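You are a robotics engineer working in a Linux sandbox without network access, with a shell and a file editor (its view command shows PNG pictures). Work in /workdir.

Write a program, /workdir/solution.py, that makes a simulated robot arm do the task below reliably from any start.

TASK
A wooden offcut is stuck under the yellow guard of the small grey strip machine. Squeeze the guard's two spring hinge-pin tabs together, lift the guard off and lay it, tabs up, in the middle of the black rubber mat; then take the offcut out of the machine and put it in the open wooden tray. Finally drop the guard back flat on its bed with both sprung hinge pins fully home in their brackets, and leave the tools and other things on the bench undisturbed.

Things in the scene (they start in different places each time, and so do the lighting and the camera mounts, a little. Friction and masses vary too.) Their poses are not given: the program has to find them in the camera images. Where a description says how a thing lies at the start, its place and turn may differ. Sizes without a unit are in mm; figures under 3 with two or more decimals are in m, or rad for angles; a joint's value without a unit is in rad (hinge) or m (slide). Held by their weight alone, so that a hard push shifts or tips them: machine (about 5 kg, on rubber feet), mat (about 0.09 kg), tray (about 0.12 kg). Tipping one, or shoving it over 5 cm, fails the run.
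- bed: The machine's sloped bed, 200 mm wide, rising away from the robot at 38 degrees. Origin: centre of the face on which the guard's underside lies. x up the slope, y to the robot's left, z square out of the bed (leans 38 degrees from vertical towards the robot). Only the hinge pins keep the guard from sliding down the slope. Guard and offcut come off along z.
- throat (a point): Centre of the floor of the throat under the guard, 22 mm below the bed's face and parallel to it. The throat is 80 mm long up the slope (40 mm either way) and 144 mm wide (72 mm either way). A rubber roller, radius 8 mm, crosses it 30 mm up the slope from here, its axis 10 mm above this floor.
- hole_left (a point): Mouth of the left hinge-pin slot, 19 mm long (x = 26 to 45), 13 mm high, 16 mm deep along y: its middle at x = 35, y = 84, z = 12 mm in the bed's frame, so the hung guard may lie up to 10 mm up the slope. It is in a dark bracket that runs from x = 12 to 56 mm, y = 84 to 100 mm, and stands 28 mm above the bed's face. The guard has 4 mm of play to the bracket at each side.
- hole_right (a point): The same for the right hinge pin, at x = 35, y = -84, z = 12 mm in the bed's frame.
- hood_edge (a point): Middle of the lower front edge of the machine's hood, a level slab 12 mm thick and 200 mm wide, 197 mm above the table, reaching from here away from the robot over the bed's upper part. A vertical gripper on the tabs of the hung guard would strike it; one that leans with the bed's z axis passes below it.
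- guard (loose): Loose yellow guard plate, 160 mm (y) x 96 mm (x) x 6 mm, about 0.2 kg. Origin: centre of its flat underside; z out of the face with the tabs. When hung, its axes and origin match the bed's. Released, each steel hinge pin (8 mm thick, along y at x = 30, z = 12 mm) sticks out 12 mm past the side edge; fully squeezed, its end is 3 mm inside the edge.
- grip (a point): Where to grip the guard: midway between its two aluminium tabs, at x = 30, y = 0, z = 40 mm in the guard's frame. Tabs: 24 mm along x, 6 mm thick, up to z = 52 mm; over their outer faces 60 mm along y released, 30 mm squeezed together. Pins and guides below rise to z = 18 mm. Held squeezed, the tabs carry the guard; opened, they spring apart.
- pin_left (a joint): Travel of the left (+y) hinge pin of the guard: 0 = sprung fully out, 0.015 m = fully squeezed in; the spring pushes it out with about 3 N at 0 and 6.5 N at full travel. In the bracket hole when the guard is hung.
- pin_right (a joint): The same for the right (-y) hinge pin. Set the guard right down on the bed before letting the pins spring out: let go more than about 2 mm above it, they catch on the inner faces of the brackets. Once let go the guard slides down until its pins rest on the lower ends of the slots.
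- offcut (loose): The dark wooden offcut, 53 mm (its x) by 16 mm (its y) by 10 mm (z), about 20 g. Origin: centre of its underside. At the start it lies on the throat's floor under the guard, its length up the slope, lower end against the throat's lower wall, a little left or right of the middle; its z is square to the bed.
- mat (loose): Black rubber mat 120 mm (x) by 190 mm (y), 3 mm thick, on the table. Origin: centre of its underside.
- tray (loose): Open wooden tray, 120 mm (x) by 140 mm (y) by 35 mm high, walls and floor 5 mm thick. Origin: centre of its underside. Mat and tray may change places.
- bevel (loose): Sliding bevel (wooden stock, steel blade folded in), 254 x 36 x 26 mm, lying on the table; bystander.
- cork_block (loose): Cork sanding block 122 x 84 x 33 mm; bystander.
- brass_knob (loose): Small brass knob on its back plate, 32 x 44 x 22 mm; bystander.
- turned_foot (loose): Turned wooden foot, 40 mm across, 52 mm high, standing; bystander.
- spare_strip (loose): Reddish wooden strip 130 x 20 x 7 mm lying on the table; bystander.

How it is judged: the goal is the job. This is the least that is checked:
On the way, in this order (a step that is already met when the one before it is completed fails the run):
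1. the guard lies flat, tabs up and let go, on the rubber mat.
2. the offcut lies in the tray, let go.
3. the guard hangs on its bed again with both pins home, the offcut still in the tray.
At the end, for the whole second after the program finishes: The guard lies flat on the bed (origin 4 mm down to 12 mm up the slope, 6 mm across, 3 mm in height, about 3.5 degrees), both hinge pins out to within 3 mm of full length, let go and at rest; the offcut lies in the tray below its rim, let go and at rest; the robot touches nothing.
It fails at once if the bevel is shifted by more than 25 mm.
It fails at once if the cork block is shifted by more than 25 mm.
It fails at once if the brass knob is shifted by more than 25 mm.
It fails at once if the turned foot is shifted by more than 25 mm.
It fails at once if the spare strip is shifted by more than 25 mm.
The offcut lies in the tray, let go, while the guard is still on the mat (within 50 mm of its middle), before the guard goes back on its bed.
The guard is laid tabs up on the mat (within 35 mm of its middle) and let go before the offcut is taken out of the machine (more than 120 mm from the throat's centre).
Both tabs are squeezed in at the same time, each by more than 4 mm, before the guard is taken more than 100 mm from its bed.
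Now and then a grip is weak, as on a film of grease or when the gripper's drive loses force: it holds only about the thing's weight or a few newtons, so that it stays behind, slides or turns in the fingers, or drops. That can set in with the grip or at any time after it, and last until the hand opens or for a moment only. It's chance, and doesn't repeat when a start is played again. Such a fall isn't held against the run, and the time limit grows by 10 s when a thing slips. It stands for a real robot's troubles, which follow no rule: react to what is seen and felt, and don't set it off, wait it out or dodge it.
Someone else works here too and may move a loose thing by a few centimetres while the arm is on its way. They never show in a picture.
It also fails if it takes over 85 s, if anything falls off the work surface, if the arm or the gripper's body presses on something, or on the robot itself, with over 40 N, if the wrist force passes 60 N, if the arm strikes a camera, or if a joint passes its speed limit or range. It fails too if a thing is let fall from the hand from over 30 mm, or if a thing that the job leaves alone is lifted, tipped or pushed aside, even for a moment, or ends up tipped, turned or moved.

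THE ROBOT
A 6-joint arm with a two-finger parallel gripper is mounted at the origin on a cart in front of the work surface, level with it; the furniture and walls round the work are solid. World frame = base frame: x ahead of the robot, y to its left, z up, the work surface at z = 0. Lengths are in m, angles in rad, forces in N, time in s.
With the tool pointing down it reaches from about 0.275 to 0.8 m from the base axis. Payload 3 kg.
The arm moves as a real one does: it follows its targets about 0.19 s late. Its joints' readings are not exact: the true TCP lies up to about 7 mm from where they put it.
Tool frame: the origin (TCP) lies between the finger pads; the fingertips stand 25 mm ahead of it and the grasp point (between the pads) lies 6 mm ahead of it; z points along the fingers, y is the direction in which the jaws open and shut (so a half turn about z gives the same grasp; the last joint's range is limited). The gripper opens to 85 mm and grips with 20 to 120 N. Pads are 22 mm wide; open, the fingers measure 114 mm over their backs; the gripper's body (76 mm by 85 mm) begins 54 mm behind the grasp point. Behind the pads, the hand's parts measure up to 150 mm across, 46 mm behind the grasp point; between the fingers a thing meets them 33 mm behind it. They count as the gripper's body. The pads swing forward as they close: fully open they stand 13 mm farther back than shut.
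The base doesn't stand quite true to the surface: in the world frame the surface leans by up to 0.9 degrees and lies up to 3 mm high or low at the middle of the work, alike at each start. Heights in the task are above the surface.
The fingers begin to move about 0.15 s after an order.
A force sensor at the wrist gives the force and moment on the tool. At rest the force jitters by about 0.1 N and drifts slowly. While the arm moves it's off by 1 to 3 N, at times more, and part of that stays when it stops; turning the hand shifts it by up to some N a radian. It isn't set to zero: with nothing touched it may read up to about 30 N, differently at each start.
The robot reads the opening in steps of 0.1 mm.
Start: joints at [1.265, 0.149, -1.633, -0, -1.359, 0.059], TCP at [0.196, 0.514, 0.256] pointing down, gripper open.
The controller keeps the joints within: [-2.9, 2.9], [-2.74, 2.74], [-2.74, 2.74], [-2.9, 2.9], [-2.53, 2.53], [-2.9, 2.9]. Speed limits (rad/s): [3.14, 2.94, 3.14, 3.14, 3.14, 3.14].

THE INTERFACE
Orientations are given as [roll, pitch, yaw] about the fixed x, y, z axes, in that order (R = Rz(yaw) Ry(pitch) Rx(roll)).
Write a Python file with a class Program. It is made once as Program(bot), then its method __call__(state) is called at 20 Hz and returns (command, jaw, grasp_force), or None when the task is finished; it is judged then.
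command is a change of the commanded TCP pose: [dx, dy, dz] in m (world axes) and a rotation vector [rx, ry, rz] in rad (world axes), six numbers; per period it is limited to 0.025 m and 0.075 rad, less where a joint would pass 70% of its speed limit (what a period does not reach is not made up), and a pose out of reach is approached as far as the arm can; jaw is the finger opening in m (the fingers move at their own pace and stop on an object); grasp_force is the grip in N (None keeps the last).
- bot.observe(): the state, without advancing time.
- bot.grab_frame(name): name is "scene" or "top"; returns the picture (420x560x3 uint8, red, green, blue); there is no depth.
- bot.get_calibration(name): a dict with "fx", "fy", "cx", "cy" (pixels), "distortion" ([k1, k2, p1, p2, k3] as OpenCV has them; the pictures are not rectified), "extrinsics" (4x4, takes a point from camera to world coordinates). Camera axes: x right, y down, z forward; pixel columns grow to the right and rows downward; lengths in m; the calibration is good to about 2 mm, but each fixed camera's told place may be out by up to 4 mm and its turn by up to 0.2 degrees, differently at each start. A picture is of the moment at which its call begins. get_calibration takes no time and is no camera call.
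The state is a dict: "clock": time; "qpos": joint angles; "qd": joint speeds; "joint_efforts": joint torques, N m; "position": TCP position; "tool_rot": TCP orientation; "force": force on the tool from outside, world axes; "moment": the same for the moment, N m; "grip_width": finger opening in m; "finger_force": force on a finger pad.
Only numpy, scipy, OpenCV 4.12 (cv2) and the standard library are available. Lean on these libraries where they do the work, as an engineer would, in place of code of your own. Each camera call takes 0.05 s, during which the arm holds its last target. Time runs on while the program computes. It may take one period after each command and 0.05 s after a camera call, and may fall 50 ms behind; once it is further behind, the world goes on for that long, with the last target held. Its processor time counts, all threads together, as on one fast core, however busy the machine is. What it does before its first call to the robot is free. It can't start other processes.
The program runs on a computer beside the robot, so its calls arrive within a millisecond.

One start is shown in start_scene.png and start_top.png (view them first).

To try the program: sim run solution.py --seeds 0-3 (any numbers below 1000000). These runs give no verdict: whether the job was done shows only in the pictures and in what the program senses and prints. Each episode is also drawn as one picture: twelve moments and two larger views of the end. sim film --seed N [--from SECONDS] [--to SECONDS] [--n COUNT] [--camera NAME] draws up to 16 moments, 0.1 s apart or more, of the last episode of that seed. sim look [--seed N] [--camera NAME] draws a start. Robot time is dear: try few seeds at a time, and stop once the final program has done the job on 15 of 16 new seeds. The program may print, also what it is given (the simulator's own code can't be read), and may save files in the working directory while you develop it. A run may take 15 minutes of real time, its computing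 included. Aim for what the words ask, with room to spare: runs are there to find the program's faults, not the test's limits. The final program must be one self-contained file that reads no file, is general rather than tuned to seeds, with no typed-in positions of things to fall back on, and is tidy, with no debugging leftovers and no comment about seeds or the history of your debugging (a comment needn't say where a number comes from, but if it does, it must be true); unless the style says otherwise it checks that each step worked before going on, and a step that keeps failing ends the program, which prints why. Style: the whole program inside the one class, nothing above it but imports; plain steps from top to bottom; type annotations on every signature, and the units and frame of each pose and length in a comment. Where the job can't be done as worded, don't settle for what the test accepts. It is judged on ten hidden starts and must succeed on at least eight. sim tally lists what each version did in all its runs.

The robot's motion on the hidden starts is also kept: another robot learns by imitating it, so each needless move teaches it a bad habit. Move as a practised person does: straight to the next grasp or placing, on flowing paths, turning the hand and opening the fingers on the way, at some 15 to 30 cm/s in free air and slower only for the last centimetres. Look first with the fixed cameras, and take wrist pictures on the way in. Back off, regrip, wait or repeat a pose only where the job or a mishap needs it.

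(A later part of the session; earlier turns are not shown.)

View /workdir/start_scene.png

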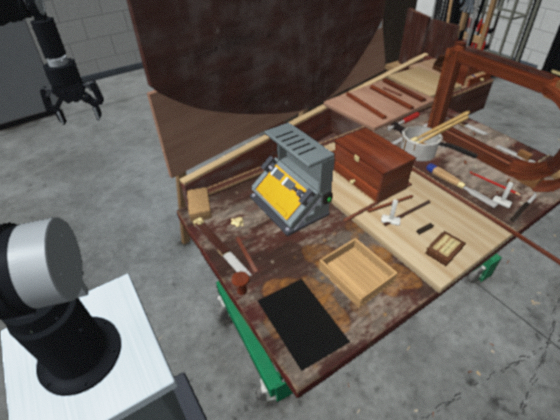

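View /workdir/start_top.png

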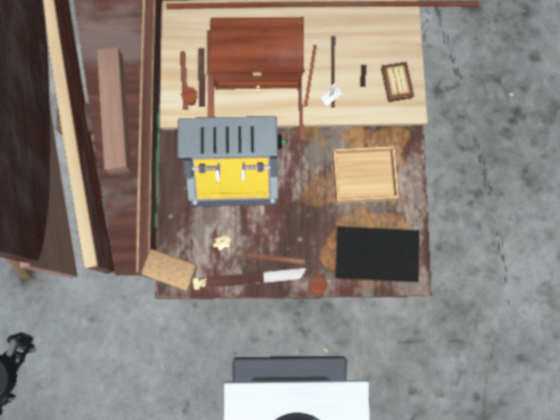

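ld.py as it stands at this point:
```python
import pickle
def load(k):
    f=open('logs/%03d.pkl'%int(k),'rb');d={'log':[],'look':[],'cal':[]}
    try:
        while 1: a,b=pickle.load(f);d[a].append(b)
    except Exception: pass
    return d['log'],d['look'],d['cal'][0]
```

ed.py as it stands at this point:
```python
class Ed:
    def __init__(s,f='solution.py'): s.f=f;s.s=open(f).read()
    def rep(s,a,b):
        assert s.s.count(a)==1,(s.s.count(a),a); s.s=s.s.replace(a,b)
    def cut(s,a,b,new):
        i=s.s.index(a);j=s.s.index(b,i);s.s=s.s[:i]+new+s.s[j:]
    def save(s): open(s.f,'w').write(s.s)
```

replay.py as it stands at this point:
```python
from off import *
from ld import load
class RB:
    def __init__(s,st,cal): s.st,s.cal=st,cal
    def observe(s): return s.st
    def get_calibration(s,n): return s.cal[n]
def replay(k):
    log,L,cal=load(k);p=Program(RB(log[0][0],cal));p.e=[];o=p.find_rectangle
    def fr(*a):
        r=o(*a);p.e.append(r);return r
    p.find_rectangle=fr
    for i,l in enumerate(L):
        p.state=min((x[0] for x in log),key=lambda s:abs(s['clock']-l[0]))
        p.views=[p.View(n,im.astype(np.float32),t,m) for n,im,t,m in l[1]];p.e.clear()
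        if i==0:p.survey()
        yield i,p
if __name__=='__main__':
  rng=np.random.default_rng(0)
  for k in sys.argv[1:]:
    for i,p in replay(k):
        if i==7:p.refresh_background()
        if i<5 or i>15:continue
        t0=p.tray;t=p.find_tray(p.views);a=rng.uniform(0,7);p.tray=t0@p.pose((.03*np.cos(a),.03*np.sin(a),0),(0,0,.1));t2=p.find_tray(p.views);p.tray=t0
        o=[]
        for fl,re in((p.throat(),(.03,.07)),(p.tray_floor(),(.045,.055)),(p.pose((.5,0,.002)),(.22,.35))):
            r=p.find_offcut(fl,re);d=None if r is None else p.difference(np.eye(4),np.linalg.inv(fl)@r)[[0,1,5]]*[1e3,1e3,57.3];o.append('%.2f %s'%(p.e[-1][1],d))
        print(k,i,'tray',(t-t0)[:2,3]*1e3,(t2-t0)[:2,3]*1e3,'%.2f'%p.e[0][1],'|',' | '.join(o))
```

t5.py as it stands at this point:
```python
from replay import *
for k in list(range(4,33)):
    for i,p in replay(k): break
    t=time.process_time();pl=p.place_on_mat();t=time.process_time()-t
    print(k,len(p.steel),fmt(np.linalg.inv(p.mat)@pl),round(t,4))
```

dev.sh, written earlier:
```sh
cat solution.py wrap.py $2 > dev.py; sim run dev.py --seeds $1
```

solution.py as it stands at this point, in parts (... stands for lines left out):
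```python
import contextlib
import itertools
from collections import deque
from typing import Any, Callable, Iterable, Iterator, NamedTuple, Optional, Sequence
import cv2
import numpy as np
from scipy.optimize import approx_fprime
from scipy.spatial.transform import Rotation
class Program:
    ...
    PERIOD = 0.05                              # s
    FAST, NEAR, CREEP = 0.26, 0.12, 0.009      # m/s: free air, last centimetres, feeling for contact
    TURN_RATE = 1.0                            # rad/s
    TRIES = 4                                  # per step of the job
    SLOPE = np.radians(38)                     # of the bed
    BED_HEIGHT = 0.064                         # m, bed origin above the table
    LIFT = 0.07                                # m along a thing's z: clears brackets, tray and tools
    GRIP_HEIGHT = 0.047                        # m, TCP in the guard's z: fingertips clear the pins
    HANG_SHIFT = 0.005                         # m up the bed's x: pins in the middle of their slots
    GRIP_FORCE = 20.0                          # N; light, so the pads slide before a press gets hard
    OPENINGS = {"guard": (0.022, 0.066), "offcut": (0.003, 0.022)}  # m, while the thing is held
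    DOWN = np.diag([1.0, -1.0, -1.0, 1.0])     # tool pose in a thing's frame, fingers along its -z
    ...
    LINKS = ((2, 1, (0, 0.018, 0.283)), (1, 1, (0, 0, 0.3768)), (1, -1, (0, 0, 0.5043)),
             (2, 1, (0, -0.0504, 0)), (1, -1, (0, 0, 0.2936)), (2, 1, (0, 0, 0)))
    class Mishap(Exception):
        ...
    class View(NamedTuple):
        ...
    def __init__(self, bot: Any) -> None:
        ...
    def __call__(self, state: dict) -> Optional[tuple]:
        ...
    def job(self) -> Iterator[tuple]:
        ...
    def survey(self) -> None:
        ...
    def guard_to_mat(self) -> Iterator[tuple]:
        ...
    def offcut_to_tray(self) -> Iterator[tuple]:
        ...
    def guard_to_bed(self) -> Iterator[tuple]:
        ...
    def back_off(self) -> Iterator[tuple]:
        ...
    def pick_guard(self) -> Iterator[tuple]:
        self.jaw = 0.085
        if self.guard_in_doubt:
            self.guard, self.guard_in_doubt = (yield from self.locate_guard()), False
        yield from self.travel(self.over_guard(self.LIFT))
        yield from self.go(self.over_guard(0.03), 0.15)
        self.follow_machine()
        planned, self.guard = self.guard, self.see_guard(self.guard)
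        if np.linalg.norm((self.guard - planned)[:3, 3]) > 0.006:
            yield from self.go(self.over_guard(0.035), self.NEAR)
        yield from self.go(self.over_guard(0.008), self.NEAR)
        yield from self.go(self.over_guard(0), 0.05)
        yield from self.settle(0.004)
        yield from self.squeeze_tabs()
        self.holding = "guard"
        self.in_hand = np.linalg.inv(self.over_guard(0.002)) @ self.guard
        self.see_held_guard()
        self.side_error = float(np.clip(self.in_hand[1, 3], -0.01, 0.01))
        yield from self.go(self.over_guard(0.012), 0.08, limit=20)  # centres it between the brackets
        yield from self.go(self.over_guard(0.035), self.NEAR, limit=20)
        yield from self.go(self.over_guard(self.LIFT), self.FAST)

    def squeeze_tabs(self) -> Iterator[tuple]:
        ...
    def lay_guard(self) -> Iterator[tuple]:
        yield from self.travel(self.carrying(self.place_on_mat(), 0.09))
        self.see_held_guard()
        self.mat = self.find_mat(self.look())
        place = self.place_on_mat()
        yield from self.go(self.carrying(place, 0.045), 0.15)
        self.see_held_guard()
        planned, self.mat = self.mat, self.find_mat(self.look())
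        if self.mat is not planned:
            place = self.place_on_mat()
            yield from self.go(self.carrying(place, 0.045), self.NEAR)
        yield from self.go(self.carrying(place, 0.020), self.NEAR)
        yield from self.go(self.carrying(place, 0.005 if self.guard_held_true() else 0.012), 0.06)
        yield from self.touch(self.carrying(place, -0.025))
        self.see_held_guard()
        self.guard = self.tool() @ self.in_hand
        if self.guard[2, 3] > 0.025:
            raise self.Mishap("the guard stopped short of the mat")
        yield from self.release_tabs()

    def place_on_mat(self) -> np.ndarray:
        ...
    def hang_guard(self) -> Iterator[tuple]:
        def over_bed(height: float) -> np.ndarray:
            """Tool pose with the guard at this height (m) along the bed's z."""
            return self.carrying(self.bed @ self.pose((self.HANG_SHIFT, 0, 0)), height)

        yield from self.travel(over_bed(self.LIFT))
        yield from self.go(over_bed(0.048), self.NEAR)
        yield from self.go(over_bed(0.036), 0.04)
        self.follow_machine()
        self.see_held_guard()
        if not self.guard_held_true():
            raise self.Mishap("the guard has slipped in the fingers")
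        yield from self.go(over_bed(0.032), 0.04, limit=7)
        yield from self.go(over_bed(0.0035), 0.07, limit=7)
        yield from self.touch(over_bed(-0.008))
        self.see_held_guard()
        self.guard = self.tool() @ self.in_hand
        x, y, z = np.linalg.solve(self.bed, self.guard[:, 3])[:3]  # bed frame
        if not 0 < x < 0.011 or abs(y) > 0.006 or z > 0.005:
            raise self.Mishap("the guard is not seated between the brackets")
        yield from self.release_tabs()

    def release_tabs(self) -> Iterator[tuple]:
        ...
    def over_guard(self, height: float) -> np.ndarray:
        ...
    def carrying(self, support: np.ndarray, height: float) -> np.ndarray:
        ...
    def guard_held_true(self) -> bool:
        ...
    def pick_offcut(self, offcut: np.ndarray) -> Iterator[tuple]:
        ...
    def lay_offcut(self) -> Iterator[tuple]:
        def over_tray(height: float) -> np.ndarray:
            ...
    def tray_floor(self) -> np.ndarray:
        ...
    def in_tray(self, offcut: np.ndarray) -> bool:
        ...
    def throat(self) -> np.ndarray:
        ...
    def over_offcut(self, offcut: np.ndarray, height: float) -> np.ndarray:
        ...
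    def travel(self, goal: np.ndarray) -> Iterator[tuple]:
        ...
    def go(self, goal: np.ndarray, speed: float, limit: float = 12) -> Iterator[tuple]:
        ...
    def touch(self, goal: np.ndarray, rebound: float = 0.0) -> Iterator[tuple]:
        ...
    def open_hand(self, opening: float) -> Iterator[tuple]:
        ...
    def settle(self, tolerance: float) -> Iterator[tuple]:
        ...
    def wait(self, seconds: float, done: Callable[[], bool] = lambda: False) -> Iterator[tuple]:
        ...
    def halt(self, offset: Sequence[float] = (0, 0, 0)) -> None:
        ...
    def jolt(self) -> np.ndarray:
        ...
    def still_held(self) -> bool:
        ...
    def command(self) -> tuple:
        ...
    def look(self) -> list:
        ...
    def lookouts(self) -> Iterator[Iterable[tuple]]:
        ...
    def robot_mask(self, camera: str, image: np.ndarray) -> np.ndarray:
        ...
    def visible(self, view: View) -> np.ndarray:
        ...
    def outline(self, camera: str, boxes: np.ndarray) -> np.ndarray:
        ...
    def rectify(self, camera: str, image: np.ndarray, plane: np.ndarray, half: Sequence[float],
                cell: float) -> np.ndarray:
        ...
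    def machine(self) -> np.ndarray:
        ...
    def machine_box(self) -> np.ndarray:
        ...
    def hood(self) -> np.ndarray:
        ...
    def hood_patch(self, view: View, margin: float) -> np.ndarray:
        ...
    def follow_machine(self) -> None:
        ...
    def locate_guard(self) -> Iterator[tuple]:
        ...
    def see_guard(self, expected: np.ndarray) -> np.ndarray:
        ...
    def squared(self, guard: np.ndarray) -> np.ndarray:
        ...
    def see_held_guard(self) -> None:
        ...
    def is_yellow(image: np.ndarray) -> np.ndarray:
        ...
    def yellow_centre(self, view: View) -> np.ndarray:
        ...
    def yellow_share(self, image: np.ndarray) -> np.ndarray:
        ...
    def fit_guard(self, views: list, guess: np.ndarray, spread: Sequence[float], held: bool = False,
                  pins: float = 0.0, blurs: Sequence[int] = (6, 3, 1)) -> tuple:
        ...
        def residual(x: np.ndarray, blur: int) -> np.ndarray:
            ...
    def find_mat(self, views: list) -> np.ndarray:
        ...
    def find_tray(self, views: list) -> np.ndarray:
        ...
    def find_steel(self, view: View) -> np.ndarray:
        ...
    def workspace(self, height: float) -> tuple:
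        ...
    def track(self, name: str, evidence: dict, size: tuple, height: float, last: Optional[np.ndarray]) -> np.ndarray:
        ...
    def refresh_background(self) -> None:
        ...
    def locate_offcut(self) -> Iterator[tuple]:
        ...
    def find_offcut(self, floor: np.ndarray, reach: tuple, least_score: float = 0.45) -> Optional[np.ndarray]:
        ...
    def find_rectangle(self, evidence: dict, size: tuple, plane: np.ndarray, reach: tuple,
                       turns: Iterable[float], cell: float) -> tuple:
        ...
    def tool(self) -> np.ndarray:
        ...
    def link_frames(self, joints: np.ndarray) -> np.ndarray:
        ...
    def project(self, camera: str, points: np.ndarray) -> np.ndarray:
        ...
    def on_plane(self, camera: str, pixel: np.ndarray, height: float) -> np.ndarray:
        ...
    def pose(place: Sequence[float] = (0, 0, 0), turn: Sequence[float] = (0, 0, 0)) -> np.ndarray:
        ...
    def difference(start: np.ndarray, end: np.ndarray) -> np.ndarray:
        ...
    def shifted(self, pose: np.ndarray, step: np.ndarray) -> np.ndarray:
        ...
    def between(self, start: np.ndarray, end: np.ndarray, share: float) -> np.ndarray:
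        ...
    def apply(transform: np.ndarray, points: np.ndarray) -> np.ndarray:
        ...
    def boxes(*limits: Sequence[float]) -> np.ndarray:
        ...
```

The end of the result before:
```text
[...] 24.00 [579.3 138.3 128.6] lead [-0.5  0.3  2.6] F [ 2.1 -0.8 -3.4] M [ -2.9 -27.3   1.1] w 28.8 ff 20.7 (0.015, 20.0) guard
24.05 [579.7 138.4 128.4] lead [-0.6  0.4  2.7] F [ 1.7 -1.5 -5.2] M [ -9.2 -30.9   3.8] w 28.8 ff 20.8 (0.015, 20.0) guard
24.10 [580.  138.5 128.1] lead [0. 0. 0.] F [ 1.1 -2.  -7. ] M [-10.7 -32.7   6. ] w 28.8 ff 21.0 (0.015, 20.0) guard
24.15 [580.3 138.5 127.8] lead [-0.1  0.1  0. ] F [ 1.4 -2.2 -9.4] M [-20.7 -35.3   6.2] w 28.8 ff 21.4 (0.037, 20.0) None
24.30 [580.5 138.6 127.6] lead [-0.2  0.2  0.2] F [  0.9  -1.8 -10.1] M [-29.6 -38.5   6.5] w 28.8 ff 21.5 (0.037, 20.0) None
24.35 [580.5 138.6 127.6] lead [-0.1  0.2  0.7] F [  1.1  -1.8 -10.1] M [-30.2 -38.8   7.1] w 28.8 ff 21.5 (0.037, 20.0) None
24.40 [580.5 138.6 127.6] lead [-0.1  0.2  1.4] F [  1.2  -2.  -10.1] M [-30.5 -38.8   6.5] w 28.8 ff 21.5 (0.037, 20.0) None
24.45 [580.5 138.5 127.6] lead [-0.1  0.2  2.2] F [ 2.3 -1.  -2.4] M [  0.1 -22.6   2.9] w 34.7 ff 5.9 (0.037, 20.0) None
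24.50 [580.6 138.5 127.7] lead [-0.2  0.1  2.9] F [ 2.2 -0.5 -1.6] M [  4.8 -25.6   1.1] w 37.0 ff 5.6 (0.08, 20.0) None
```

```bash
cd /workdir && cat > t6.py <<'E'
from ld import load
import numpy as np
np.set_printoptions(precision=1,suppress=True,linewidth=170)
for k in list(range(15,34)):
    log,L,cal=load(k);bed=L[-1][2]
    t=np.array([l[0]['clock'] for l in log]);P=np.array([np.linalg.solve(bed,np.r_[l[0]['position'],1])[:3] for l in log])*1000
    h=[i for i,l in enumerate(log) if l[3]=='guard'];e=h[-1]
    if k==33: e0=np.searchsorted(t,21.5)
    else: e0=e
    lk=[l[0] for l in L if l[0]<t[e0]-.3][-1]
    o=[]
    for dt in (0.15,0.25,0.35,0.5):
        i=np.searchsorted(t,lk+dt);o.append(P[i]-P[e])
    print(k,*o,'q5 %.2f'%log[e][0]['qpos'][4])
E
python3 t6.py
```

```text
15 [ 0.8  0.2 43.7] [ 0.   0.9 39.6] [ 0.5  1.9 35.6] [-0.1  3.3 28.2] q5 -0.24
16 [-0.7  3.7 39.4] [-0.4  3.  35.4] [-0.1  1.9 30.4] [ 0.   0.4 21.4] q5 -0.43
17 [ 1.3  3.1 39.7] [ 1.1  2.5 35.3] [ 0.7  1.5 30.2] [ 0.2  0.3 21. ] q5 -0.47
18 [ 1.4  0.9 41. ] [-0.6  1.6 36.5] [-1.5  3.3 28.5] [-0.8  3.2 22.3] q5 -0.25
19 [ 1.9  2.9 40.4] [ 1.7  2.5 36.2] [ 0.6  1.1 28. ] [ 0.2  0.4 21.5] q5 -0.40
20 [ 2.3  0.4 40.2] [ 1.1  0.6 36.7] [-0.5  0.9 32.7] [-1.5  1.5 25.3] q5 -0.25
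21 [ 0.7  2.4 42.4] [ 0.8  3.3 38. ] [ 0.4  2.4 32.2] [-0.1  0.8 22.1] q5 -0.35
22 [ 0.1  3.  39.9] [ 0.4  2.3 35.5] [ 0.3  0.9 27.1] [ 0.1  0.3 20.6] q5 -0.55
23 [ 1.6  2.2 40.6] [ 1.7  2.1 36.4] [ 1.   1.4 31. ] [ 0.1  0.3 21.4] q5 -0.39
24 [ 2.7  1.9 42.3] [ 1.2  3.1 37.6] [-0.9  2.3 31.6] [-3.4  0.3 21.2] q5 -0.31
25 [ 1.9  4.2 40.5] [ 2.1  4.9 36.7] [ 1.6  3.5 32.2] [ 0.3  1.2 23.9] q5 -0.34
26 [ 3.7  3.2 41.5] [ 3.1  2.8 37.7] [ 2.3  1.9 33.4] [ 0.3  0.4 25.4] q5 -0.38
27 [ 2.2  2.5 43.6] [ 2.   2.7 39.4] [ 0.7  1.2 30.9] [ 0.2  0.3 24.2] q5 -0.37
28 [ 5.  -0.9 41.4] [ 3.9  0.6 37.9] [ 2.7  0.8 33.6] [ 0.3  0.3 25.4] q5 -0.42
29 [44.   1.1 49.3] [34.2  0.4 39.3] [23.7  0.4 28.2] [12.4  0.4 15.5] q5 -0.93
30 [ 0.6  3.1 42.3] [ 0.7  2.4 37.8] [ 0.4  1.4 32.2] [-0.1  0.2 22.4] q5 -0.44
31 [ 0.7 -0.  42. ] [-1.4  0.8 37.1] [-2.3  1.9 31.4] [-1.   2.8 21.9] q5 -0.25
32 [ 2.5  3.8 42.3] [ 2.1  3.3 37.8] [ 1.3  2.1 32.5] [ 0.5  0.7 23.5] q5 -0.40
33 [ 3.7  5.2 38.1] [ 8.3  7.4 36.3] [ 8.3  6.9 33.4] [ 5.4  5.8 28.5] q5 -0.42
```

```bash
cd /workdir && cat > t7.py <<'E'
from ld import load
import numpy as np,sys
np.set_printoptions(precision=1,suppress=True,linewidth=170)
for k in sys.argv[1:]:
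    log,L,cal=load(k);bed=L[-1][2]
    t=np.array([l[0]['clock'] for l in log]);P=np.array([np.linalg.solve(bed,np.r_[l[0]['position'],1])[:3] for l in log])*1000
    S=np.array([np.linalg.solve(bed,l[2][:,3])[:3] for l in log])*1000
    h=[i for i,l in enumerate(log) if l[3]=='guard'];e=h[-1]
    e0=np.searchsorted(t,21.5) if k=='33' else e
    lk=[l[0] for l in L if l[0]<t[e0]-.3][-1]
    print(k,lk)
    for i in range(np.searchsorted(t,lk-.3),min(e0+1,np.searchsorted(t,lk+1.))):
        print('%.2f'%t[i],P[i]-P[e],S[i]-P[e],np.degrees(log[i][0]['qpos']))
E
python3 t7.py 15 18 33
```

```text
15 21.2
20.90 [ -0.7 -22.4  72.6] [ 2.1  0.9 52.6] [  16.4  -12.9 -131.3  -10.   -26.5   15.2]
20.95 [  3.7 -14.8  71.3] [ 2.1  0.9 48.8] [  17.4  -12.7 -131.5  -12.   -25.2   17.8]
21.00 [ 6.9 -9.  69. ] [ 2.1  0.9 45.7] [  18.2  -12.3 -131.7  -13.7  -24.    19.8]
21.05 [ 8.6 -5.  65.7] [ 2.1  0.9 43.1] [  18.7  -11.7 -131.7  -14.9  -23.    21.2]
21.10 [ 8.6 -2.6 61.7] [ 2.1  0.9 41.1] [  18.9  -11.1 -131.7  -15.8  -22.3   22.3]
21.15 [ 7.5 -1.3 57.5] [ 1.7  0.7 37.4] [  19.   -10.4 -131.7  -16.4  -21.6   23. ]
21.30 [ 2.2 -0.  46. ] [ 1.2  0.5 35.7] [  19.1   -8.5 -131.7  -17.5  -20.1   24.2]
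21.35 [ 0.8  0.2 43.7] [ 0.8  0.3 33.7] [  19.1   -8.1 -131.7  -17.7  -19.8   24.4]
21.40 [-0.   0.4 41.6] [ 0.3  0.2 31.5] [  19.1   -7.8 -131.7  -17.9  -19.5   24.5]
21.45 [ 0.   0.9 39.6] [-0.2 -0.  29. ] [  19.1   -7.4 -131.6  -18.1  -19.2   24.7]
21.50 [ 0.4  1.4 37.7] [-0.5 -0.1 26.2] [  19.1   -7.  -131.5  -18.3  -18.9   24.9]
21.55 [ 0.5  1.9 35.6] [-0.6 -0.2 23. ] [  19.1   -6.7 -131.4  -18.5  -18.5   25.1]
21.60 [ 0.4  2.4 33.4] [-0.6 -0.2 19.4] [  19.1   -6.3 -131.3  -18.7  -18.2   25.3]
21.65 [ 0.1  2.8 30.9] [-0.6 -0.2 15.9] [  19.1   -5.8 -131.2  -19.   -17.8   25.5]
21.70 [-0.1  3.3 28.2] [-0.6 -0.2 12.3] [  19.1   -5.3 -131.1  -19.3  -17.4   25.8]
21.75 [-0.2  3.2 25.1] [-0.6 -0.2  9.3] [  19.    -4.8 -131.   -19.6  -17.    26.1]
21.80 [-0.2  2.8 21.8] [-0.6 -0.2  6.7] [  18.9   -4.1 -130.8  -20.   -16.6   26.4]
21.85 [-0.2  2.3 18.4] [-0.6 -0.2  4.7] [  18.8   -3.5 -130.6  -20.4  -16.1   26.8]
21.90 [-0.3  1.8 15. ] [-0.6 -0.2  3.2] [  18.7   -2.9 -130.5  -20.8  -15.7   27.1]
21.95 [-0.4  1.3 11.8] [-0.6 -0.2  2.3] [  18.5   -2.3 -130.3  -21.2  -15.3   27.5]
22.00 [-0.6  0.9  9. ] [-0.6 -0.2  1.8] [  18.5   -1.8 -130.1  -21.5  -15.    27.8]
22.05 [-0.7  0.5  6.7] [-0.6 -0.2  1.4] [  18.4   -1.4 -130.   -21.8  -14.7   28.1]
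22.10 [-0.8  0.3  5. ] [-0.6 -0.2  1. ] [  18.3   -1.  -129.9  -22.   -14.5   28.3]
22.15 [-0.7  0.1  3.7] [-0.6 -0.2  0.5] [  18.3   -0.8 -129.8  -22.2  -14.3   28.5]
18 21.35
21.05 [  1.1 -22.8  66.3] [ 1.4  1.4 49.7] [  15.2  -11.7 -130.4   -9.8  -26.1   14.5]
21.10 [  3.5 -14.9  65.3] [ 1.4  1.4 46. ] [  16.3  -11.7 -130.9  -11.9  -24.9   17.1]
21.15 [ 6.3 -8.9 64.1] [ 1.4  1.4 42.8] [  17.1  -11.6 -131.2  -13.6  -23.8   19.2]
21.20 [ 8.3 -4.7 61.7] [ 1.4  1.4 40.2] [  17.6  -11.2 -131.3  -14.9  -22.9   20.8]
21.25 [ 8.9 -2.  58.4] [ 1.4  1.4 38.2] [  17.9  -10.6 -131.3  -15.8  -22.1   21.9]
21.30 [ 8.2 -0.6 54.6] [ 0.8  0.8 34.3] [  18.   -10.  -131.3  -16.4  -21.5   22.7]
21.45 [ 2.8  0.7 43.3] [ 0.4  0.6 32. ] [  18.1   -8.2 -131.3  -17.5  -20.    23.9]
21.50 [ 1.4  0.9 41. ] [ 0.1  0.3 29.4] [  18.1   -7.8 -131.3  -17.6  -19.8   24.1]
21.55 [ 0.4  1.2 38.8] [-0.3  0.1 26.5] [  18.1   -7.4 -131.3  -17.8  -19.5   24.3]
21.60 [-0.6  1.6 36.5] [-0.6 -0.2 23.4] [  18.1   -7.  -131.3  -18.   -19.1   24.5]
21.65 [-1.5  2.1 33.9] [-0.6 -0.2 19.9] [  18.1   -6.6 -131.2  -18.2  -18.7   24.6]
21.70 [-1.7  2.6 31.2] [-0.6 -0.2 16.3] [  18.1   -6.1 -131.1  -18.4  -18.4   24.8]
21.75 [-1.5  3.3 28.5] [-0.6 -0.2 12.7] [  18.1   -5.6 -131.   -18.7  -17.9   25. ]
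21.80 [-1.1  3.5 25.5] [-0.6 -0.2  9.7] [  18.    -5.1 -130.8  -18.9  -17.5   25.3]
21.85 [-0.8  3.2 22.3] [-0.6 -0.2  7.2] [  17.9   -4.5 -130.6  -19.3  -17.1   25.6]
21.90 [-0.6  2.7 18.8] [-0.6 -0.2  5.2] [  17.8   -3.8 -130.4  -19.6  -16.6   25.9]
21.95 [-0.6  2.1 15.5] [-0.6 -0.2  3.7] [  17.7   -3.2 -130.2  -20.   -16.2   26.3]
22.00 [-0.7  1.6 12.3] [-0.6 -0.2  2.7] [  17.6   -2.6 -130.1  -20.3  -15.8   26.6]
22.05 [-0.8  1.1  9.5] [-0.6 -0.2  2.3] [  17.5   -2.1 -129.9  -20.7  -15.5   26.9]
22.10 [-0.9  0.7  7.2] [-0.6 -0.2  1.8] [  17.4   -1.7 -129.8  -20.9  -15.2   27.1]
22.15 [-0.9  0.4  5.4] [-0.6 -0.2  1.4] [  17.3   -1.4 -129.7  -21.1  -15.    27.3]
22.20 [-0.9  0.2  4.2] [-0.6 -0.2  1. ] [  17.3   -1.1 -129.6  -21.3  -14.8   27.5]
22.25 [-0.7  0.1  3.3] [-0.6 -0.2  0.5] [  17.3   -1.  -129.6  -21.4  -14.7   27.6]
22.30 [-0.5  0.   2.7] [-0.6 -0.2  0.1] [  17.2   -0.9 -129.5  -21.5  -14.6   27.7]
33 20.95
20.65 [  6.2 -19.4  66. ] [ 4.   3.1 45.8] [  23.8   -5.8 -124.7  -26.8  -36.5   48.8]
20.70 [  6.1 -12.3  63.5] [ 4.   3.1 42.1] [  24.7   -5.1 -124.7  -28.6  -35.9   51.4]
20.75 [ 5.3 -7.2 60.2] [ 4.   3.1 38.9] [  25.3   -4.4 -124.7  -30.1  -35.3   53.3]
20.80 [ 4.5 -3.9 56.4] [ 4.   3.1 36.3] [  25.6   -3.7 -124.7  -31.1  -34.8   54.7]
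20.85 [ 4.2 -1.7 52.7] [ 4.   3.1 34.3] [  25.7   -3.1 -124.5  -31.9  -34.3   55.7]
20.90 [ 4.5 -0.  49.1] [ 3.1  2.7 31.6] [  25.7   -2.4 -124.4  -32.4  -33.8   56.3]
21.05 [ 4.1  4.6 39.9] [ 2.3  2.3 30.8] [  25.7   -0.8 -123.9  -33.4  -32.6   57.3]
21.10 [ 3.7  5.2 38.1] [ 1.5  1.8 29.7] [  25.7   -0.5 -123.9  -33.6  -32.4   57.7]
21.15 [ 5.4  6.2 36.9] [ 0.7  1.4 28.5] [  25.7   -0.4 -123.9  -34.3  -32.    58.5]
21.20 [ 8.3  7.4 36.3] [-0.1  1.  26.9] [  25.7   -0.3 -124.   -35.6  -31.3   59.7]
21.25 [ 9.3  7.5 35.1] [-0.7  0.8 24.7] [  25.7   -0.3 -124.5  -37.2  -30.6   61.3]
21.30 [ 8.3  6.9 33.4] [-1.   0.6 21.8] [  25.7   -0.3 -125.1  -39.1  -29.8   63.1]
21.35 [ 6.7  6.1 31.6] [-1.   0.6 18.2] [  25.7   -0.3 -125.9  -41.2  -29.    65.1]
21.40 [ 5.6  5.8 30. ] [-1.   0.6 14.7] [  25.7   -0.3 -126.5  -43.3  -28.3   67.1]
21.45 [ 5.4  5.8 28.5] [-1.   0.6 11.1] [  25.6   -0.2 -127.   -45.1  -27.6   68.7]
21.50 [ 5.5  5.8 26.5] [-1.   0.6  8. ] [  25.5   -0.  -127.3  -46.5  -27.    70. ]
```

```bash
cd /workdir && python3 - <<'E'
from ed import Ed
e=Ed()
e.rep("""        self.see_held_guard()
        self.side_error = float""","""        self.see_held_guard()
        self.in_hand[:3, :3] = self.DOWN[:3, :3]  # still on its support, the guard cannot have turned
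        self.side_error = float""")
e.cut("""        def over_bed(height: float)""","""        yield from self.go(over_bed(0.0035), 0.07""",'''        def over_bed(height: float, side: float = 0.0) -> np.ndarray:
            """Tool pose with the guard at this height (m) along the bed's z and to this side (m) along its y."""
            return self.carrying(self.bed @ self.pose((self.HANG_SHIFT, side, 0)), height)

        # The base joint is slow to turn back, so the hand keeps a little to the side it comes from.
        aside = np.clip(0.01 * np.linalg.solve(self.bed, self.lead[:, 3])[1], -0.0015, 0.0015)  # m, bed frame
        yield from self.travel(over_bed(self.LIFT, aside))
        yield from self.go(over_bed(0.048, aside), self.NEAR)
        yield from self.go(over_bed(0.036, aside), 0.04)
        self.follow_machine()
        self.see_held_guard()
        if not self.guard_held_true():
            raise self.Mishap("the guard has slipped in the fingers")
        yield from self.go(over_bed(0.032, aside), 0.04, limit=7)
        yield from self.wait(0.8, lambda: abs(np.linalg.solve(self.lead, self.tool()[:, 3])[1]) < 0.0035)  # in line
''')
e.save()
E
awk 'length>120' solution.py; sh dev.sh 200 | tail -16; sed -i 's/range(15,34)/[34]/' t6.py; python3 t6.py
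```

```text
    13.95 L9 rect (0.12, 0.14) [ 410. -222.   35.    0.    0.    0.] 1.36
    14.25 L10 rect (0.12, 0.14) [ 410. -222.   35.    0.    0.    0.] 1.14
    15.55 touch False [ 413.2 -218.8   34.8] short of goal 0.9
    16.45 L11 rect (0.053, 0.016) [ 393. -223.   13.    0.    0.    0.] 0.59
    16.45 offcut [ 399.3 -223.     5.     0.     0.     0. ] | floor [-13.7  -4.    0.    0.    0.    0. ]
    17.30 L12 guard [ 562.6 -111.     3.3    1.6   -2.5    5.3] pins [ 0.3 -0.2] mis 0.006 | bed [ -30.  -250.4  -53.6   10.9   34.5   15.3]
    18.65 L13 held [ -30.2    2.3   49.7 -180.     4.9    0. ] pins [15. 15.] mis 0.011 | bed [ -29.8 -251.2  -54.7    9.2   32.    15. ]
    20.95 L14 held [-29.    0.2  52.5 180.   -2.6   0. ] pins [15. 15.] mis 0.014 | bed [ 6.9 -1.1 49.7 -0.1  2.5  0. ]
    22.15 touch True [580.  139.8 127.1] short of goal 8.5
    22.20 L15 held [-28.2  -0.2  52.7 180.    0.8   0. ] pins [15. 15.] mis 0.014 | bed [ 6.7  0.7  0.1 -0.  -0.9  0. ]
    23.70 L16 guard [585.1 138.4  64.1  -0.5 -39.   -7. ] pins [-0.2  0.1] mis 0.012 | bed [-0.  -0.2  0.1 -0.4 -1.   0.2]
    23.70 L16 guard [584.9 138.4  64.   -0.3 -38.4  -7.1] pins [-0.6  0.5] mis 0.010 | bed [-0.2 -0.2  0.1 -0.2 -0.4  0.1]
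    Done: the offcut is in the tray and the guard hangs with both pins home.
    23.90 end
seed 200 drawn, picture: /workdir/pics/film_74_200.png
1 run
34 [ 0.3  2.9 41.9] [ 0.5  2.4 37.3] [ 0.3  1.  31.5] [-0.  -0.4 21.5] q5 -0.42
```

```bash
cd /workdir && sim run solution.py --seeds 300-307 | grep -v drawn; sim tally | tail -1
```

```text
seed 300: ran (1.4 s)
  peaks (forces smoothed over 0.04 s; joint_speed as a share of its limit): {'wrist_N': 0.02, 'joint_speed': 0.0}
  printed:
    Stopping: the guard is not seen hanging on the machine.
seed 301: ran (26.6 s)
  peaks (forces smoothed over 0.04 s; joint_speed as a share of its limit): {'wrist_N': 33.51, 'joint_speed': 0.4}; upsets: ['mat was moved 23 mm at 5.0 s']
  printed:
    Done: the offcut is in the tray and the guard hangs with both pins home.
seed 302: ran (24.3 s)
  peaks (forces smoothed over 0.04 s; joint_speed as a share of its limit): {'wrist_N': 35.34, 'joint_speed': 0.31}; upsets: ['mat was moved 35 mm at 4.7 s']
  printed:
    Done: the offcut is in the tray and the guard hangs with both pins home.
seed 303: ran (25.77 s, 0.07 s of it while the program computed)
  peaks (forces smoothed over 0.04 s; joint_speed as a share of its limit): {'wrist_N': 34.16, 'joint_speed': 0.42}
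  printed:
    Done: the offcut is in the tray and the guard hangs with both pins home.
seed 304: ran (25.35 s)
  peaks (forces smoothed over 0.04 s; joint_speed as a share of its limit): {'wrist_N': 25.72, 'joint_speed': 0.44}
  printed:
    Done: the offcut is in the tray and the guard hangs with both pins home.
seed 305: ran (25.5 s)
  peaks (forces smoothed over 0.04 s; joint_speed as a share of its limit): {'wrist_N': 36.38, 'joint_speed': 0.48}; upsets: ['mat was moved 32 mm at 4.8 s']
  printed:
    Done: the offcut is in the tray and the guard hangs with both pins home.
seed 306: ran (24.95 s)
  peaks (forces smoothed over 0.04 s; joint_speed as a share of its limit): {'wrist_N': 40.92, 'joint_speed': 0.33}; upsets: ['mat was moved 31 mm at 2.6 s']
  printed:
    Done: the offcut is in the tray and the guard hangs with both pins home.
seed 307: ran (25.85 s)
  peaks (forces smoothed over 0.04 s; joint_speed as a share of its limit): {'wrist_N': 36.87, 'joint_speed': 0.34}
  printed:
    Done: the offcut is in the tray and the guard hangs with both pins home.
8 run
version 18, solution.py as it stands: 8 runs, on seeds 300-307; peak wrist force 41 N, highest fall 2 mm, largest shift of a thing to be left alone 0 mm
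```

```bash
cd /workdir && sh dev.sh 300 && cat > t5.py <<'E'
from replay import *
log,L,cal=load(35);p=Program(RB(log[0][0],cal));l=L[0]
p.views=[p.View(n,im.astype(np.float32),t,m) for n,im,t,m in l[1]]
f=p.fit_guard
def g(*a,**k):
    r=f(*a,**k);print(a[0][0].camera,fmt(a[1]),'->',fmt(r[0]),r[2]);return r
p.fit_guard=g
try:p.survey()
except Exception as e:print(e)
t=[]
for v in p.views:
    o=v.image.copy();o[p.is_yellow(v.image)>0]=(0,0,255);t.append(np.vstack([v.image,o]))
cv2.imwrite('z.png',cv2.resize(np.hstack(t)[...,::-1].astype(np.uint8),None,fx=1.3,fy=1.3))
E
python3 t5.py
```

View /workdir/z.png

```text
seed 300: ran (1.4 s)
  peaks (forces smoothed over 0.04 s; joint_speed as a share of its limit): {'wrist_N': 0.02, 'joint_speed': 0.0}
  printed:
    log 35
    Stopping: the guard is not seen hanging on the machine.
     0.05 end
1 run
top [510.4  70.4  64.    0.  -38.    0. ] -> [522.7  52.2  64.    0.  -38.    9.9] 0.13128019869327545
scene [522.7  52.2  64.    0.  -38.    9.9] -> [522.   49.   64.    0.  -38.   10.3] 0.007403615862131119
top [522.7  52.2  64.    0.  -38.    9.9] -> [524.4  52.3  64.    0.  -38.   10.9] 0.11181986331939697
the guard is not seen hanging on the machine
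```

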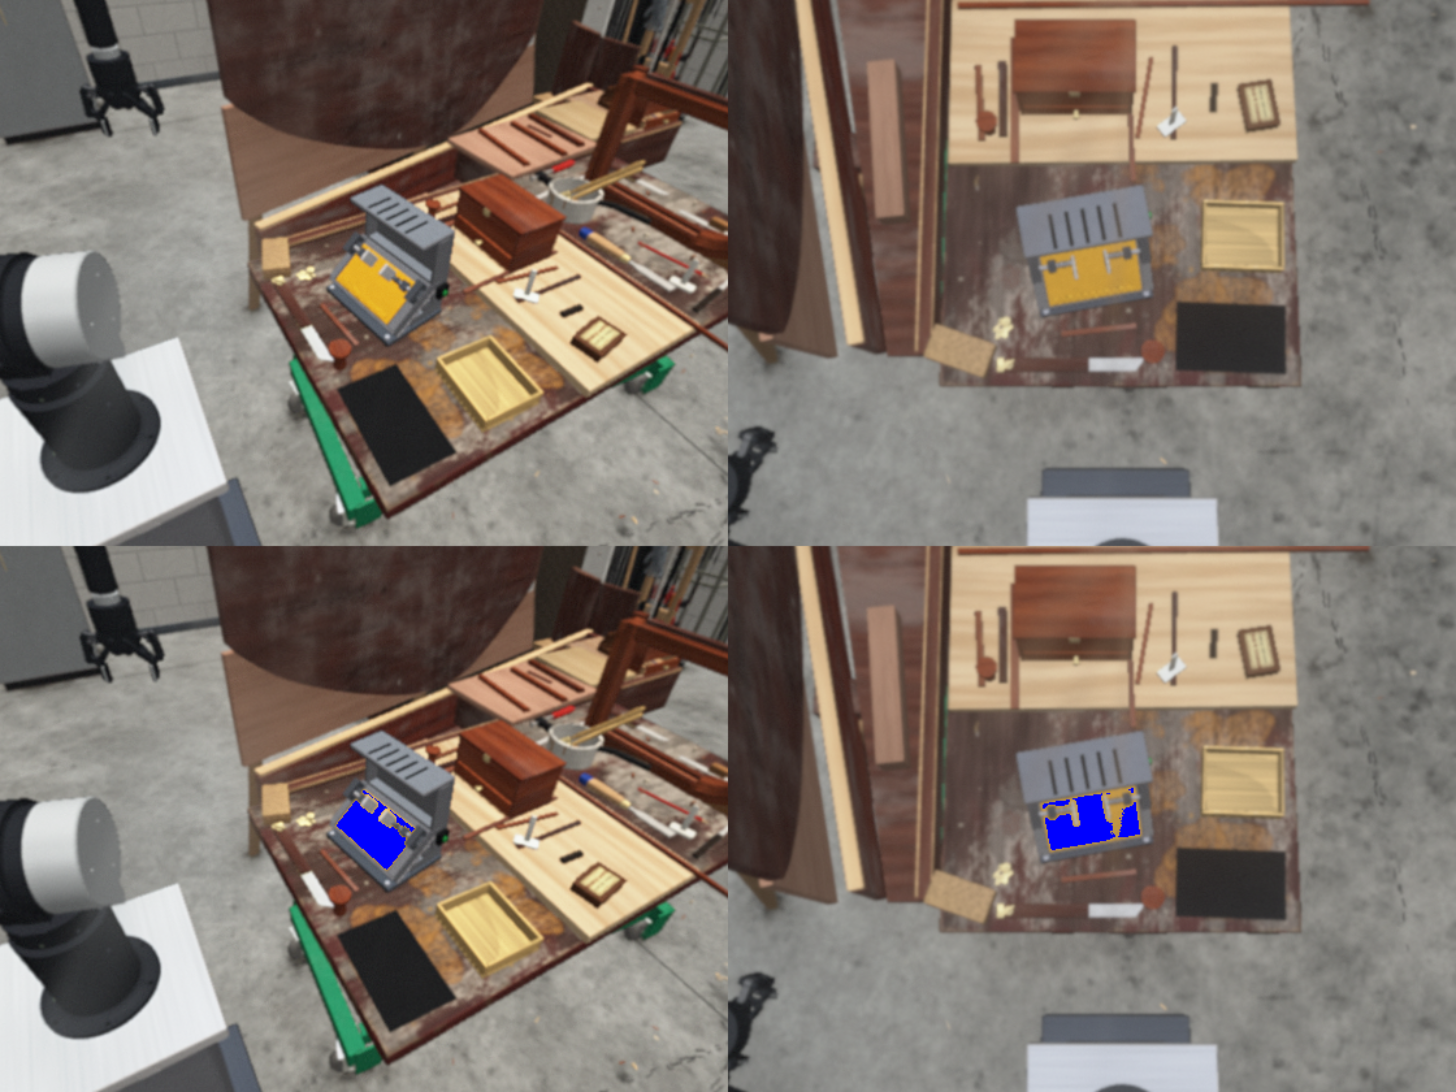

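```bash
cd /workdir && cat > t5.py <<'E'
from replay import *
np.set_printoptions(precision=2)
def first(k):
    log,L,cal=load(k);p=Program(RB(log[0][0],cal));l=L[0]
    p.views=[p.View(n,im.astype(np.float32),t,m) for n,im,t,m in l[1]];return p
for k in list(range(10,34))+[35]:
    p=first(k)
    try:p.survey()
    except Exception as e:p.mat=p.find_mat(p.views[1:]);p.tray=p.find_tray(p.views[1:])
    o=[]
    for v in p.views:
        g=p.rectify(v.camera,v.image,p.bed@p.pose((-.02,0,.006)),(.016,.06),.002).reshape(-1,3)
        t=p.rectify(v.camera,v.image,p.tray,(.06,.07),.002).reshape(-1,3)
        w=p.rectify(v.camera,v.image,p.pose((.5,0,0)),(.2,.35),.002)
        far=1-p.rectify(v.camera,cv2.dilate(p.outline(v.camera,p.machine_box()),np.ones((9,9))).astype(np.float32),p.pose((.5,0,0)),(.2,.35),.002)
        w=w[far>.99]
        s=lambda a:(a[:,1]-a[:,2])/(a[:,1]+10);h=lambda a:(a[:,1]-a[:,2])/np.maximum(a[:,0]-a[:,2],1);c=lambda a:a[:,1]-a[:,2]
        o.append('g sat %.2f/%.2f chr %3.0f/%3.0f g/r %.2f | tray sat %.2f chr %3.0f | all sat %.2f chr %3.0f'%(*np.percentile(s(g),[2,50]),*np.percentile(c(g),[2,50]),np.percentile(g[:,1]/g[:,0],2),np.percentile(s(t),98),np.percentile(c(t),98),np.percentile(s(w[w[:,1]>.72*w[:,0]]),99.8),np.percentile(c(w),99.8)))
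    print(k,'  ||  '.join(o))
im=p.views[1].image;print(im[205:228:3,285:312:4].astype(int).tolist())
E
python3 t5.py
```

```text
10 g sat 0.73/0.74 chr 173/177 g/r 0.90 | tray sat 0.33 chr  58 | all sat 0.34 chr  58  ||  g sat 0.48/0.62 chr 104/140 g/r 0.88 | tray sat 0.24 chr  45 | all sat 0.30 chr  45
11 g sat 0.72/0.73 chr 158/160 g/r 0.84 | tray sat 0.33 chr  65 | all sat 0.34 chr  65  ||  g sat 0.56/0.61 chr 120/132 g/r 0.83 | tray sat 0.25 chr  48 | all sat 0.27 chr  47
12 g sat 0.74/0.75 chr 152/156 g/r 0.82 | tray sat 0.32 chr  59 | all sat 0.32 chr  59  ||  g sat 0.51/0.61 chr 100/122 g/r 0.83 | tray sat 0.25 chr  47 | all sat 0.29 chr  47
13 g sat 0.70/0.71 chr 156/161 g/r 0.85 | tray sat 0.36 chr  73 | all sat 0.36 chr  73  ||  g sat 0.51/0.59 chr 115/134 g/r 0.85 | tray sat 0.28 chr  64 | all sat 0.30 chr  64
14 g sat 0.73/0.74 chr 151/155 g/r 0.83 | tray sat 0.34 chr  66 | all sat 0.34 chr  66  ||  g sat 0.55/0.62 chr 109/122 g/r 0.83 | tray sat 0.27 chr  52 | all sat 0.30 chr  52
15 g sat 0.72/0.74 chr 103/109 g/r 0.75 | tray sat 0.34 chr  66 | all sat 0.34 chr  66  ||  g sat 0.55/0.61 chr  89/ 97 g/r 0.80 | tray sat 0.26 chr  59 | all sat 0.31 chr  59
16 g sat 0.74/0.75 chr 122/126 g/r 0.78 | tray sat 0.35 chr  62 | all sat 0.35 chr  62  ||  g sat 0.31/0.59 chr  62/111 g/r 0.82 | tray sat 0.27 chr  54 | all sat 0.28 chr  54
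17 g sat 0.66/0.69 chr 137/146 g/r 0.82 | tray sat 0.32 chr  57 | all sat 0.32 chr  57  ||  g sat 0.43/0.61 chr  86/126 g/r 0.83 | tray sat 0.25 chr  43 | all sat 0.31 chr  45
18 g sat 0.70/0.71 chr 143/146 g/r 0.82 | tray sat 0.34 chr  66 | all sat 0.34 chr  66  ||  g sat 0.57/0.61 chr 123/131 g/r 0.83 | tray sat 0.28 chr  61 | all sat 0.32 chr  61
19 g sat 0.74/0.75 chr 159/165 g/r 0.85 | tray sat 0.31 chr  54 | all sat 0.33 chr  54  ||  g sat 0.46/0.59 chr  97/128 g/r 0.86 | tray sat 0.23 chr  43 | all sat 0.29 chr  43
20 g sat 0.74/0.75 chr 153/158 g/r 0.82 | tray sat 0.34 chr  61 | all sat 0.34 chr  61  ||  g sat 0.54/0.62 chr 121/137 g/r 0.87 | tray sat 0.27 chr  55 | all sat 0.30 chr  55
21 g sat 0.74/0.75 chr 147/151 g/r 0.79 | tray sat 0.36 chr  76 | all sat 0.38 chr  76  ||  g sat 0.51/0.58 chr  85/ 99 g/r 0.78 | tray sat 0.25 chr  42 | all sat 0.28 chr  42
22 g sat 0.71/0.72 chr 165/168 g/r 0.88 | tray sat 0.34 chr  70 | all sat 0.35 chr  70  ||  g sat 0.47/0.61 chr  96/128 g/r 0.83 | tray sat 0.29 chr  56 | all sat 0.32 chr  56
23 g sat 0.74/0.76 chr 135/141 g/r 0.79 | tray sat 0.35 chr  62 | all sat 0.35 chr  62  ||  g sat 0.38/0.60 chr  75/117 g/r 0.82 | tray sat 0.24 chr  44 | all sat 0.29 chr  44
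24 g sat 0.73/0.74 chr 155/162 g/r 0.83 | tray sat 0.34 chr  63 | all sat 0.35 chr  63  ||  g sat 0.43/0.61 chr  84/123 g/r 0.80 | tray sat 0.27 chr  48 | all sat 0.30 chr  48
25 g sat 0.74/0.75 chr 141/144 g/r 0.78 | tray sat 0.33 chr  55 | all sat 0.33 chr  55  ||  g sat 0.49/0.58 chr  89/106 g/r 0.80 | tray sat 0.24 chr  42 | all sat 0.28 chr  42
26 g sat 0.69/0.71 chr 126/129 g/r 0.79 | tray sat 0.31 chr  56 | all sat 0.32 chr  56  ||  g sat 0.41/0.61 chr  78/115 g/r 0.81 | tray sat 0.24 chr  48 | all sat 0.30 chr  48
27 g sat 0.74/0.75 chr 137/142 g/r 0.81 | tray sat 0.35 chr  66 | all sat 0.36 chr  66  ||  g sat 0.41/0.60 chr  87/122 g/r 0.85 | tray sat 0.28 chr  59 | all sat 0.30 chr  59
28 g sat 0.73/0.75 chr 111/114 g/r 0.75 | tray sat 0.33 chr  58 | all sat 0.33 chr  58  ||  g sat 0.36/0.56 chr  53/ 83 g/r 0.79 | tray sat 0.23 chr  42 | all sat 0.26 chr  41
29 g sat 0.73/0.74 chr 133/136 g/r 0.75 | tray sat 0.35 chr  64 | all sat 0.35 chr  64  ||  g sat 0.46/0.59 chr  92/115 g/r 0.79 | tray sat 0.27 chr  56 | all sat 0.30 chr  56
30 g sat 0.72/0.73 chr 132/136 g/r 0.76 | tray sat 0.38 chr  75 | all sat 0.38 chr  75  ||  g sat 0.42/0.61 chr  83/123 g/r 0.81 | tray sat 0.30 chr  68 | all sat 0.31 chr  68
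31 g sat 0.74/0.75 chr 147/150 g/r 0.79 | tray sat 0.36 chr  64 | all sat 0.36 chr  64  ||  g sat 0.51/0.57 chr  94/105 g/r 0.80 | tray sat 0.25 chr  47 | all sat 0.28 chr  47
32 g sat 0.73/0.74 chr 136/139 g/r 0.77 | tray sat 0.32 chr  64 | all sat 0.33 chr  64  ||  g sat 0.55/0.61 chr  88/ 98 g/r 0.79 | tray sat 0.27 chr  49 | all sat 0.33 chr  50
33 g sat 0.73/0.74 chr 175/178 g/r 0.90 | tray sat 0.34 chr  64 | all sat 0.34 chr  64  ||  g sat 0.51/0.61 chr 119/143 g/r 0.90 | tray sat 0.26 chr  54 | all sat 0.31 chr  53
35 g sat 0.73/0.74 chr 137/140 g/r 0.76 | tray sat 0.36 chr  75 | all sat 0.37 chr  75  ||  g sat 0.46/0.57 chr  75/ 93 g/r 0.77 | tray sat 0.27 chr  52 | all sat 0.28 chr  52
[[[202, 156, 61], [194, 152, 71], [181, 167, 148], [190, 147, 66], [191, 148, 68], [196, 152, 66], [199, 154, 63]], [[200, 156, 61], [200, 155, 64], [173, 161, 146], [192, 150, 70], [190, 148, 66], [195, 152, 64], [198, 154, 62]], [[200, 154, 61], [198, 152, 61], [193, 153, 84], [191, 149, 68], [193, 149, 69], [195, 151, 63], [196, 152, 60]], [[197, 151, 58], [198, 153, 60], [196, 151, 64], [193, 150, 70], [191, 147, 67], [193, 150, 63], [196, 152, 62]], [[199, 154, 61], [199, 154, 62], [194, 150, 64], [190, 148, 66], [190, 148, 67], [196, 151, 65], [192, 148, 58]], [[200, 154, 60], [195, 151, 60], [192, 149, 63], [189, 146, 67], [196, 157, 67], [197, 153, 63], [205, 160, 61]], [[203, 156, 60], [197, 155, 62], [199, 156, 67], [195, 153, 68], [190, 147, 64], [195, 153, 66], [180, 143, 67]], [[197, 153, 62], [193, 150, 66], [178, 142, 73], [155, 128, 85], [137, 118, 94], [116, 107, 96], [98, 95, 98]]]
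```

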